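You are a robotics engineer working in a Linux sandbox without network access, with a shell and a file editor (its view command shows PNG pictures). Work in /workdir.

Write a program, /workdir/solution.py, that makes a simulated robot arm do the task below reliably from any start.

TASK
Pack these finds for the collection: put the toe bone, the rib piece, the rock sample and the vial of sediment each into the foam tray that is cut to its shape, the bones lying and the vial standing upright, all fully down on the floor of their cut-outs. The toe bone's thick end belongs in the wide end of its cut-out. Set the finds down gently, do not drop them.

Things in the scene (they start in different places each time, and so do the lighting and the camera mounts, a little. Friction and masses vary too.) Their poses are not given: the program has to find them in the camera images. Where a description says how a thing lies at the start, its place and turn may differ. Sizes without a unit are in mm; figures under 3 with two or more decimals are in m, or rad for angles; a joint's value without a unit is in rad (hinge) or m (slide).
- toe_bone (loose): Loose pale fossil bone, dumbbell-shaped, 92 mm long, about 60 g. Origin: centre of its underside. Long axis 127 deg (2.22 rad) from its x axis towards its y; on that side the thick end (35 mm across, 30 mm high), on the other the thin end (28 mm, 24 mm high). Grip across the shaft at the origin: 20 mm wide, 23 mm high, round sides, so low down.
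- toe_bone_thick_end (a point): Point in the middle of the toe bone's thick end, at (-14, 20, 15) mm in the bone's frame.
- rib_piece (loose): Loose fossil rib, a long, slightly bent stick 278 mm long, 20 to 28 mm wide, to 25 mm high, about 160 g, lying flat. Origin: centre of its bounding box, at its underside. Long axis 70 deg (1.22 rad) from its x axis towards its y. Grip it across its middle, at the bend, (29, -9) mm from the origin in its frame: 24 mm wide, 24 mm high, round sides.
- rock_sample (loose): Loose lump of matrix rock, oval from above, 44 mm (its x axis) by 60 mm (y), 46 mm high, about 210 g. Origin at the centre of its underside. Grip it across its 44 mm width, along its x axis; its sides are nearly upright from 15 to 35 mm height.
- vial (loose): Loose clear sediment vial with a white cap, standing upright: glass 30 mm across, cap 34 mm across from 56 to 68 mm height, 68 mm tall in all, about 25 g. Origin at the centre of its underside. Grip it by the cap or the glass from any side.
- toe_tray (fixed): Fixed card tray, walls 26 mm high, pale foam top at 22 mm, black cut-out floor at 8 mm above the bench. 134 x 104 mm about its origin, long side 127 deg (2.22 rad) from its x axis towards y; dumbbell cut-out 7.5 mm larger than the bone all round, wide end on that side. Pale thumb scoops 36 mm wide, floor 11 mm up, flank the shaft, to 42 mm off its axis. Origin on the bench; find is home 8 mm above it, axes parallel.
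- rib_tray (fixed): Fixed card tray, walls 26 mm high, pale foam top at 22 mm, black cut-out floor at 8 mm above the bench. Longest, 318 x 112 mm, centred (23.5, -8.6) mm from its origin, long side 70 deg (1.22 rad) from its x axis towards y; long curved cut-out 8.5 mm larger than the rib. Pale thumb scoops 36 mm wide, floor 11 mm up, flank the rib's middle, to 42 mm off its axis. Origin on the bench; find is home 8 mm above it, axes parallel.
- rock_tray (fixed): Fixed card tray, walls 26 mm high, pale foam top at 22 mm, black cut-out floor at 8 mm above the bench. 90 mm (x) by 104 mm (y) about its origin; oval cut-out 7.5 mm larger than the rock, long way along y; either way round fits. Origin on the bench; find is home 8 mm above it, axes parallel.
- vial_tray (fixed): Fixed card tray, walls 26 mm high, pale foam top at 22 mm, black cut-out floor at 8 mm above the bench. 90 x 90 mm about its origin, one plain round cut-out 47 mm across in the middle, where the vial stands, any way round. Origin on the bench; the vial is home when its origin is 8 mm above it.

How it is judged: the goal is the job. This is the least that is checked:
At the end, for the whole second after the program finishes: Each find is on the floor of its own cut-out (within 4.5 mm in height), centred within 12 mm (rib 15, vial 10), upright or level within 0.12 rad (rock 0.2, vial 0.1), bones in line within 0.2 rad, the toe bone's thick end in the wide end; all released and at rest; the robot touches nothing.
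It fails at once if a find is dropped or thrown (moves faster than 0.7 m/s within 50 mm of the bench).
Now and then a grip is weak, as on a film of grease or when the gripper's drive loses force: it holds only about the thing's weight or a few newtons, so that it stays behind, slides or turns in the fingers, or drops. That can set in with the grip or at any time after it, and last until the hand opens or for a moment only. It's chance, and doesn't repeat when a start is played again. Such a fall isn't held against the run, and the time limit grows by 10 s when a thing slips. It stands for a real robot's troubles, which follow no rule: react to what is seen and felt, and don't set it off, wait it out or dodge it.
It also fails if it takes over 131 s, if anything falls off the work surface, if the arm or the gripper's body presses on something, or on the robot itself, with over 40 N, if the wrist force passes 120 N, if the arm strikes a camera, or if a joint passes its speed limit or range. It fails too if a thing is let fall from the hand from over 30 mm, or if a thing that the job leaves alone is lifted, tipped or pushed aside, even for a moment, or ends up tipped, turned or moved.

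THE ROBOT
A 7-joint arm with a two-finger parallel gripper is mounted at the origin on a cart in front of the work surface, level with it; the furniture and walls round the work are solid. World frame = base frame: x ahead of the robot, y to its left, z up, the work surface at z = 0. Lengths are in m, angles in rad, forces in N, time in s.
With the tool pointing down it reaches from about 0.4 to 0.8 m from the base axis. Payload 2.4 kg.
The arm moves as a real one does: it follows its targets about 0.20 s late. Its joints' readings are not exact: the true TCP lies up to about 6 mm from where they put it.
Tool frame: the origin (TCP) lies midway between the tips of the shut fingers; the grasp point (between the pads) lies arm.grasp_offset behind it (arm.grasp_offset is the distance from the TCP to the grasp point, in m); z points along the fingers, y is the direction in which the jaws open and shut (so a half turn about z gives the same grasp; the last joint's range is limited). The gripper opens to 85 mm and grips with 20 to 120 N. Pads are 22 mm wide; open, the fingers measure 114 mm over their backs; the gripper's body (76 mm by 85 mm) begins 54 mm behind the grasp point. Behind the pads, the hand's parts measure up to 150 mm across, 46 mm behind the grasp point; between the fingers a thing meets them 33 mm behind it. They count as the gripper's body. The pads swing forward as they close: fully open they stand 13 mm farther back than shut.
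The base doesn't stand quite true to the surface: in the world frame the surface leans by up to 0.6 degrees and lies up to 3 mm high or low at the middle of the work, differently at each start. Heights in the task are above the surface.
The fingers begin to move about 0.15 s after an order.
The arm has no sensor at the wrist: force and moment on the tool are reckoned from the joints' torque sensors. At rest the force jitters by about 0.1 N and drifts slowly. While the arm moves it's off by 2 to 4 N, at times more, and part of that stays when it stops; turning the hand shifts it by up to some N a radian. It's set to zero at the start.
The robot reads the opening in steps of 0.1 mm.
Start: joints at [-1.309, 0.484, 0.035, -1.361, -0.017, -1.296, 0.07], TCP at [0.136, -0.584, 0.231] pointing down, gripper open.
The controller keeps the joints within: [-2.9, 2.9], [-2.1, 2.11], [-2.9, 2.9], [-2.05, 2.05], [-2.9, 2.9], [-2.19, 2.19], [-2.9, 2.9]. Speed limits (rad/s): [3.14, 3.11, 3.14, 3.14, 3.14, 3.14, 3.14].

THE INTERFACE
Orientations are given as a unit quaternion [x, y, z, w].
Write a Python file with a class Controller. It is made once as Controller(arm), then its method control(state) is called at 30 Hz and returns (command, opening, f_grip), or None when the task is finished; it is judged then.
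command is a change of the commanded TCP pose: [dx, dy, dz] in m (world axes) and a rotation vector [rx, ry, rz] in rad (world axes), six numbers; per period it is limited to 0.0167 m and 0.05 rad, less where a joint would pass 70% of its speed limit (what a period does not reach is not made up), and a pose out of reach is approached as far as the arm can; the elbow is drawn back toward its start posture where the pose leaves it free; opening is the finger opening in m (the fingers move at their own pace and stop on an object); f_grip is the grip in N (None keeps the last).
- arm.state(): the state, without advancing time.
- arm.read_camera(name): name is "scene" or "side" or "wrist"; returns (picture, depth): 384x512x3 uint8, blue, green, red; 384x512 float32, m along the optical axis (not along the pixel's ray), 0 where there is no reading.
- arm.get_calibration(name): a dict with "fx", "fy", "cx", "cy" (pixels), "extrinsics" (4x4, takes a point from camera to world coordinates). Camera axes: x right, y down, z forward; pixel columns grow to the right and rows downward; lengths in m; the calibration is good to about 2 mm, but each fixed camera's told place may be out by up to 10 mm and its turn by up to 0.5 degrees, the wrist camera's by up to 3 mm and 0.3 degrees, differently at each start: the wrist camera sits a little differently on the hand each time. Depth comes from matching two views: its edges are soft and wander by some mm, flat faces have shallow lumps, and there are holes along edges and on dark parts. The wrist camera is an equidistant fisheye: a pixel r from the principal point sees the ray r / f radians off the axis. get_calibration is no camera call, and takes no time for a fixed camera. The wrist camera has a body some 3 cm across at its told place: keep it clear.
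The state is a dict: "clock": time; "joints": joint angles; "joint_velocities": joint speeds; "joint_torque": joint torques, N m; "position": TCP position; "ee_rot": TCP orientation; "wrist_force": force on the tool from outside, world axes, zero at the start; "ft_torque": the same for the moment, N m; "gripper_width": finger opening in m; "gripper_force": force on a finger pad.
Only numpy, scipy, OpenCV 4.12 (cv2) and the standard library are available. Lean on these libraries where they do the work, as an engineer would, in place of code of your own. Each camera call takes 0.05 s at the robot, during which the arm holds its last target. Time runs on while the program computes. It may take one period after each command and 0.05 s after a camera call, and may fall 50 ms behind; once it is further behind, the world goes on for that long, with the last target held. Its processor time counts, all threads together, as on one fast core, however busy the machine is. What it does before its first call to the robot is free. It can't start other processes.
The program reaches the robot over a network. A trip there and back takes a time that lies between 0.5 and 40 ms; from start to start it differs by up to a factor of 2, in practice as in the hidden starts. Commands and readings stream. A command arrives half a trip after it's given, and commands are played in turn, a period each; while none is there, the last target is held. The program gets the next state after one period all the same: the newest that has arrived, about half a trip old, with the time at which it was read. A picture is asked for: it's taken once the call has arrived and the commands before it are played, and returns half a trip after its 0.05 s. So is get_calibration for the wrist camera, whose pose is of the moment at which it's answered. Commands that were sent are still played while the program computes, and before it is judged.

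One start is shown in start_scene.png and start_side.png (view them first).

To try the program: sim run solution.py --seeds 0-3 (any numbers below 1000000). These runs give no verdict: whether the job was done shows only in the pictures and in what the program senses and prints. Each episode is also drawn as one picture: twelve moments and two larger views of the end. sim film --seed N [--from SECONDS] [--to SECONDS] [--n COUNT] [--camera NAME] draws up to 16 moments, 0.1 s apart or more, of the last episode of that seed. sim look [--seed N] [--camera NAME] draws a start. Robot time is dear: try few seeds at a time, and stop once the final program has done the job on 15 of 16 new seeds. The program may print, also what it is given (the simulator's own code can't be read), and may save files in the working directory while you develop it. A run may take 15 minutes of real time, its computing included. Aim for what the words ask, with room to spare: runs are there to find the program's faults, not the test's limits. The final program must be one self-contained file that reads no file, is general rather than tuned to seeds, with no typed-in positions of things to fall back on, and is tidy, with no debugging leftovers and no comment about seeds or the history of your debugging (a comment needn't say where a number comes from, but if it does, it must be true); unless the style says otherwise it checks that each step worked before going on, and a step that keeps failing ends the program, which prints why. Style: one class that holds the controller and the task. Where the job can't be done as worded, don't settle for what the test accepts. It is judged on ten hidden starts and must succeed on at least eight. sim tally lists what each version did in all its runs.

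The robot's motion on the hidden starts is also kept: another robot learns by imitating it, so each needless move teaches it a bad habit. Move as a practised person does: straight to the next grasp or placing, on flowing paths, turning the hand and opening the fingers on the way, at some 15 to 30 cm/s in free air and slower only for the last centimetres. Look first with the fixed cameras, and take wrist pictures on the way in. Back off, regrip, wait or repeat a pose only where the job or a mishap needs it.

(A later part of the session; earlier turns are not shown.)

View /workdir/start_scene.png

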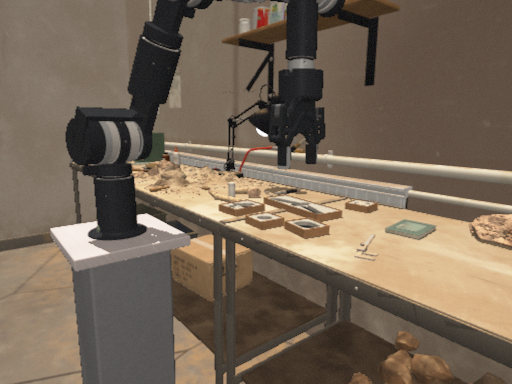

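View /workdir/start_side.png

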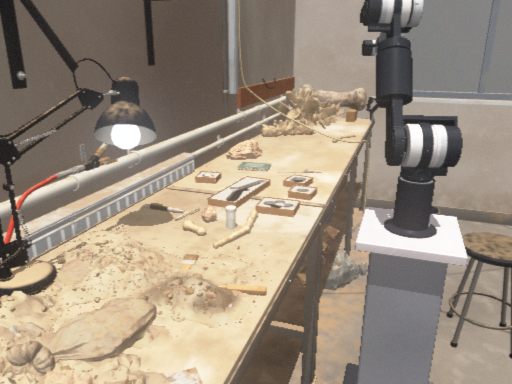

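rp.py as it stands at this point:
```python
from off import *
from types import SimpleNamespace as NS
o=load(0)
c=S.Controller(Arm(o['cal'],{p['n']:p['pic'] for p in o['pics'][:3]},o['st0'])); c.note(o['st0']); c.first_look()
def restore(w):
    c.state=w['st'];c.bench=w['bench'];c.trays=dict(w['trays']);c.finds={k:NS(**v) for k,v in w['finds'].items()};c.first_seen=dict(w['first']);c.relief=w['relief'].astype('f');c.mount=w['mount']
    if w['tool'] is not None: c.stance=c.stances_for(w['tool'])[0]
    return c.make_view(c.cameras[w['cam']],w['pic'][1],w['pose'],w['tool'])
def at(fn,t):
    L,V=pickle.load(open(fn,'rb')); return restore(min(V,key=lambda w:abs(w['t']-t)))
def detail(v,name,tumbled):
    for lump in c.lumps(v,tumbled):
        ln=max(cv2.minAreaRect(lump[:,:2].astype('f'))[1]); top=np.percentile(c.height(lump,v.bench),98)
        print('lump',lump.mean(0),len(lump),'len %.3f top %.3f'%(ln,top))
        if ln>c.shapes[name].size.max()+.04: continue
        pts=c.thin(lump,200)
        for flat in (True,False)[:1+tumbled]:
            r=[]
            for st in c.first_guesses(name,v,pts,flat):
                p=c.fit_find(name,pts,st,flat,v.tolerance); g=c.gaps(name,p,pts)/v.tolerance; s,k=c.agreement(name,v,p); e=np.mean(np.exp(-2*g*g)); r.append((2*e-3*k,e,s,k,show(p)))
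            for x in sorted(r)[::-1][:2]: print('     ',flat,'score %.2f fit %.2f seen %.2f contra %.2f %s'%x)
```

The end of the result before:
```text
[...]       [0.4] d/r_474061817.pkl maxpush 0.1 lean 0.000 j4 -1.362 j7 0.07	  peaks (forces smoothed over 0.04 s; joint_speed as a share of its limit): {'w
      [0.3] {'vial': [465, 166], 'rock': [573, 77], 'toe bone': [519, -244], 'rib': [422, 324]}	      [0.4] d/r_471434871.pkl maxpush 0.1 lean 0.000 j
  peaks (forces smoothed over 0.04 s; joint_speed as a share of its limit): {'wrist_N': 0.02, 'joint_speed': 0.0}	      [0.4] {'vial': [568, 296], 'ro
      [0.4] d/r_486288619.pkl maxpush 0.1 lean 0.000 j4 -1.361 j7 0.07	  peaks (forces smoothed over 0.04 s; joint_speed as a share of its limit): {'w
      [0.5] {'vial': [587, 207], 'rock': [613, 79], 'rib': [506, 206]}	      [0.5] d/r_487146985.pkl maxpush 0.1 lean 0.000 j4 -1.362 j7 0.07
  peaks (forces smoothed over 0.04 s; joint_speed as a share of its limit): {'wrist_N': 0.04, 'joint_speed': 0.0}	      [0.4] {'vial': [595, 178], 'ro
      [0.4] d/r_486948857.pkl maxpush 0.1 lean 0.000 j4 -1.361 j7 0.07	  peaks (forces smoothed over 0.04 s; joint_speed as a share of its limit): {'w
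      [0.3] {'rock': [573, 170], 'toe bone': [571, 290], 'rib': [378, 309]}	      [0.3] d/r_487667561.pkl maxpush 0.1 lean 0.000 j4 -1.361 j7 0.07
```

```bash
cd /workdir; cat > v7.py <<'E'
from rp import *
import re
fs=re.findall(r'd/r_\d+.pkl',open('runs.log').read())[-20:]; open('d/fl.txt','w').write(' '.join(fs)); T=[]
for k,f in enumerate(fs):
    L,V=pickle.load(open(f,'rb')); out=[]
    for w in V:
        v=restore(w); c.finds={}; deque(c.survey(v)); lumps=c.lumps(v,False); I=cv2.resize(w['pic'][0],None,fx=2,fy=2)
        for n,fd in c.finds.items():
            p=c.on_bench(fd.pose,v.bench); l=min(lumps,key=lambda l:np.median(abs(c.gaps(n,p,l)))); g=c.gaps(n,p,l)/.008; s,ct=c.agreement(n,v,p)
            out.append('%s:%s %d,%d %.2f/%.2f/%.2f'%(w['cam'][:2],n[:3],*p[:2,3]*1e3,np.mean(np.exp(-2*g*g)),s,ct))
            q=c.apply(np.linalg.inv(v.pose),p[:3,3]); cv2.putText(I,n[:3],(int(2*(v.camera.cx+v.camera.fx*q[0]/q[2])),int(2*(v.camera.cy+v.camera.fx*q[1]/q[2]))+12),0,.45,(255,0,0))
        if w['cam']=='side': T.append(I[320:560,280:660])
    print(20+k,' | '.join(out))
cv2.imwrite('a.png',np.vstack([np.hstack(T[i:i+5]) for i in range(0,20,5)]))
E
OPENBLAS_NUM_THREADS=1 python3 v7.py
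```

View /workdir/a.png

```text
20 si:via 649,154 0.76/0.96/0.04 | si:roc 675,7 0.81/0.97/0.03 | si:toe 382,366 0.89/0.98/0.02 | sc:roc 663,2 0.89/0.59/0.00 | sc:rib 486,172 0.91/0.51/0.06
21 si:via 501,227 0.85/0.98/0.02 | si:roc 624,321 0.85/0.87/0.13 | si:toe 450,111 0.82/0.95/0.05 | si:rib 364,257 0.92/0.88/0.12
22 si:via 560,195 0.86/0.97/0.03 | si:roc 553,63 0.85/1.00/0.00 | si:toe 563,356 0.91/1.00/0.00
23 si:via 573,48 0.79/0.76/0.09 | si:roc 523,174 0.85/0.90/0.10 | si:toe 648,254 0.88/0.99/0.01 | si:rib 410,213 0.91/0.97/0.03 | sc:roc 522,177 0.76/0.96/0.01 | sc:toe 478,9 0.81/0.51/0.09
24 si:via 595,357 0.91/0.76/0.24 | si:roc 514,82 0.85/1.00/0.00 | si:toe 597,166 0.81/0.91/0.09 | si:rib 419,228 0.91/0.94/0.06 | sc:roc 498,99 0.85/0.63/0.18 | sc:toe 463,5 0.77/0.62/0.12
25 si:via 568,77 0.77/0.85/0.15 | si:roc 567,353 0.92/0.95/0.05 | si:toe 548,223 0.87/0.89/0.11 | sc:via 575,57 0.79/0.78/0.21 | sc:roc 575,330 0.82/0.95/0.05
26 si:via 513,238 0.86/0.97/0.03 | si:roc 550,80 0.84/0.76/0.07 | si:rib 324,307 0.92/1.00/0.00 | sc:toe 423,-59 0.59/0.92/0.07 | sc:rib 598,-36 0.88/0.75/0.00
27 si:via 608,266 0.82/0.82/0.15 | si:roc 584,371 0.91/0.96/0.04 | si:rib 451,323 0.86/0.92/0.08 | sc:roc 604,378 0.83/0.99/0.01
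28 si:via 567,89 0.74/0.93/0.07 | si:roc 572,349 0.85/0.87/0.13 | si:toe 558,211 0.86/0.92/0.08 | si:rib 597,-223 0.65/1.00/0.00
29 si:via 575,186 0.87/0.86/0.09 | si:roc 515,233 0.74/0.98/0.02 | si:toe 508,404 0.83/0.92/0.08 | si:rib 370,222 0.89/0.97/0.03 | sc:via 587,190 0.74/0.84/0.11 | sc:rib 381,219 0.87/0.95/0.05
30 si:via 548,246 0.86/0.96/0.04 | si:roc 556,178 0.85/0.59/0.01 | si:toe 464,298 0.83/0.89/0.11 | si:rib 361,291 0.94/0.92/0.08
31 si:via 498,116 0.83/0.89/0.09 | si:roc 508,353 0.92/0.99/0.01 | si:toe 505,-373 0.56/0.95/0.01 | si:rib 328,294 0.91/0.95/0.05 | sc:via 500,130 0.76/0.82/0.10
32 si:roc 563,330 0.92/1.00/0.00 | si:rib 673,-252 0.47/0.80/0.00
33 si:via 516,123 0.84/0.84/0.07 | si:roc 543,289 0.79/0.99/0.01 | si:toe 471,168 0.83/0.99/0.01 | si:rib 373,330 0.87/0.91/0.09
34 si:via 567,200 0.83/0.88/0.12 | si:roc 574,85 0.83/1.00/0.00 | si:toe 580,327 0.90/0.87/0.13 | sc:via 573,201 0.82/0.66/0.20 | sc:roc 578,85 0.85/0.94/0.00 | sc:toe 468,18 0.74/0.57/0.08
35 si:via 465,166 0.88/1.00/0.00 | si:roc 573,77 0.85/0.87/0.12 | si:toe 519,-244 0.69/0.87/0.13 | si:rib 422,324 0.86/0.95/0.05 | sc:roc 578,64 0.76/0.88/0.09
36 si:via 568,296 0.85/0.91/0.09 | si:roc 643,264 0.88/1.00/0.00 | si:toe 612,48 0.88/0.94/0.06 | si:rib 439,346 0.90/1.00/0.00
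37 si:via 587,207 0.88/0.97/0.03 | si:roc 613,79 0.88/0.56/0.00 | si:rib 506,206 0.91/1.00/0.00 | sc:roc 616,89 0.89/0.83/0.14
38 si:via 595,178 0.82/0.92/0.08 | si:roc 522,358 0.91/0.99/0.01 | si:toe 516,123 0.88/1.00/0.00 | sc:roc 523,358 0.75/0.96/0.04 | sc:rib 429,152 0.87/0.98/0.00
39 si:roc 573,170 0.90/0.98/0.02 | si:toe 571,290 0.90/0.93/0.07 | si:rib 378,309 0.90/0.94/0.06 | sc:roc 590,165 0.80/0.95/0.05 | sc:rib 644,16 0.77/0.59/0.05
```

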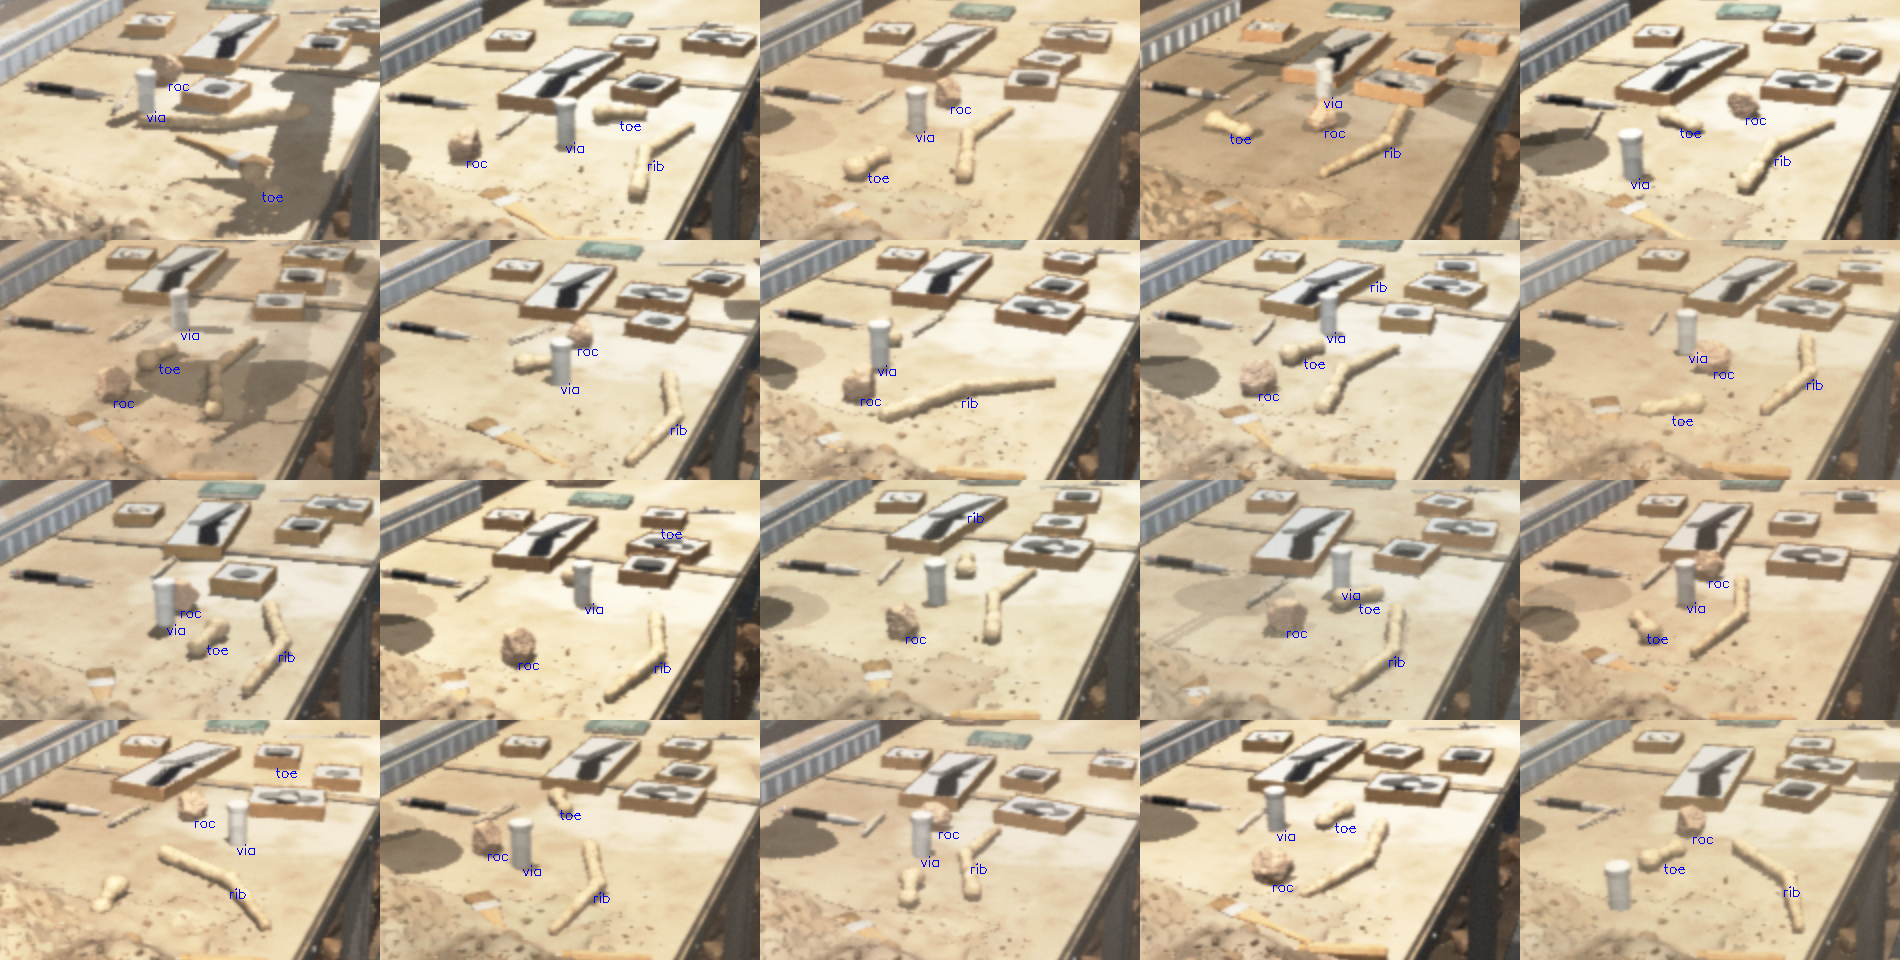

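```bash
cd /workdir; python3 -c "
from rp import *
fs=open('d/fl.txt').read().split()
for k,n in ((32,'vial'),(39,'vial'),(35,'toe bone'),(22,'rib'),(25,'rib')): print(k,n); detail(at(fs[k-20],0),n,False)
" | awk '/^lump/{keep=($0 !~ /-0\.[0-9]+ +-?0/)} /^[0-9]/{print;next} keep' | cut -c1-110
```

```text
32 vial
lump [0.527 0.587 0.024] 4008 len 0.414 top 0.047
lump [0.44  0.004 0.014] 772 len 0.536 top 0.025
lump [0.557 0.35  0.024] 113 len 0.052 top 0.042
      True score 0.29 fit 0.73 seen 0.61 contra 0.39 (558 339 -2.0 y-0.00 t0.01)
lump [0.551 0.224 0.04 ] 91 len 0.040 top 0.067
      True score 0.83 fit 0.82 seen 0.73 contra 0.27 (561 216 -2.6 y-0.00 t0.01)
39 vial
lump [0.534 0.575 0.034] 4224 len 0.413 top 0.049
lump [0.389 0.32  0.024] 275 len 0.267 top 0.023
lump [0.567 0.305 0.027] 119 len 0.080 top 0.025
      True score -1.24 fit 0.29 seen 0.37 contra 0.61 (572 306 8.3 y-0.00 t0.01)
lump [0.567 0.186 0.034] 104 len 0.041 top 0.041
      True score 0.28 fit 0.69 seen 0.64 contra 0.36 (573 180 8.0 y-0.00 t0.01)
35 toe bone
lump [0.527 0.581 0.021] 4194 len 0.399 top 0.049
lump [0.445 0.329 0.012] 245 len 0.270 top 0.023
lump [0.46  0.178 0.033] 121 len 0.029 top 0.067
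      True score 0.29 fit 0.30 seen 0.89 contra 0.11 (470 147 -4.1 y1.95 t0.01)
      True score 0.26 fit 0.29 seen 0.88 contra 0.11 (474 150 -4.2 y2.14 t0.01)
lump [0.569 0.095 0.021] 95 len 0.037 top 0.038
      True score 0.49 fit 0.68 seen 0.71 contra 0.29 (591 73 -4.8 y2.51 t0.01)
      True score 0.49 fit 0.68 seen 0.71 contra 0.29 (592 73 -4.8 y2.53 t0.01)
22 rib
lump [0.533 0.578 0.02 ] 4085 len 0.425 top 0.047
lump [0.443 0.261 0.012] 166 len 0.243 top 0.021
      True score -1.42 fit 0.53 seen 0.17 contra 0.82 (431 292 -4.8 y-1.46 t0.01)
      True score -1.43 fit 0.79 seen 0.00 contra 1.00 (451 258 -5.1 y1.70 t0.01)
lump [0.559 0.371 0.013] 134 len 0.085 top 0.027
      True score -0.34 fit 0.77 seen 0.20 contra 0.63 (568 382 -5.8 y-2.17 t0.01)
      True score -0.43 fit 0.68 seen 0.38 contra 0.60 (550 347 -5.7 y-1.77 t0.01)
lump [0.554 0.206 0.032] 130 len 0.032 top 0.068
      True score -2.37 fit 0.25 seen 0.04 contra 0.96 (553 203 -5.9 y-2.56 t0.01)
      True score -2.38 fit 0.26 seen 0.04 contra 0.96 (553 203 -5.9 y-2.46 t0.01)
lump [0.548 0.082 0.019] 89 len 0.037 top 0.039
      True score -0.69 fit 0.50 seen 0.27 contra 0.57 (550 75 -6.1 y-2.63 t0.01)
      True score -0.71 fit 0.51 seen 0.28 contra 0.57 (550 75 -6.1 y-2.64 t0.01)
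25 rib
lump [0.522 0.581 0.026] 4733 len 0.405 top 0.049
lump [0.558 0.367 0.027] 147 len 0.047 top 0.039
      True score -0.96 fit 0.46 seen 0.28 contra 0.63 (566 367 2.1 y-2.07 t0.01)
      True score -0.97 fit 0.46 seen 0.28 contra 0.63 (566 367 2.1 y-2.08 t0.01)
lump [0.421 0.307 0.02 ] 138 len 0.232 top 0.023
      True score -0.75 fit 0.82 seen 0.20 contra 0.80 (430 306 3.1 y1.80 t0.01)
      True score -0.79 fit 0.80 seen 0.20 contra 0.80 (440 278 3.1 y1.78 t0.01)
lump [0.545 0.241 0.02 ] 91 len 0.079 top 0.025
      True score 0.28 fit 0.70 seen 0.29 contra 0.38 (535 219 2.6 y-1.85 t0.01)
      True score 0.25 fit 0.69 seen 0.27 contra 0.38 (539 224 2.5 y-1.80 t0.01)
lump [0.564 0.089 0.04 ] 85 len 0.024 top 0.065
      True score -1.95 fit 0.29 seen 0.16 contra 0.84 (570 83 2.6 y-2.06 t0.01)
      True score -1.95 fit 0.28 seen 0.16 contra 0.84 (567 80 2.6 y-2.56 t0.01)
```

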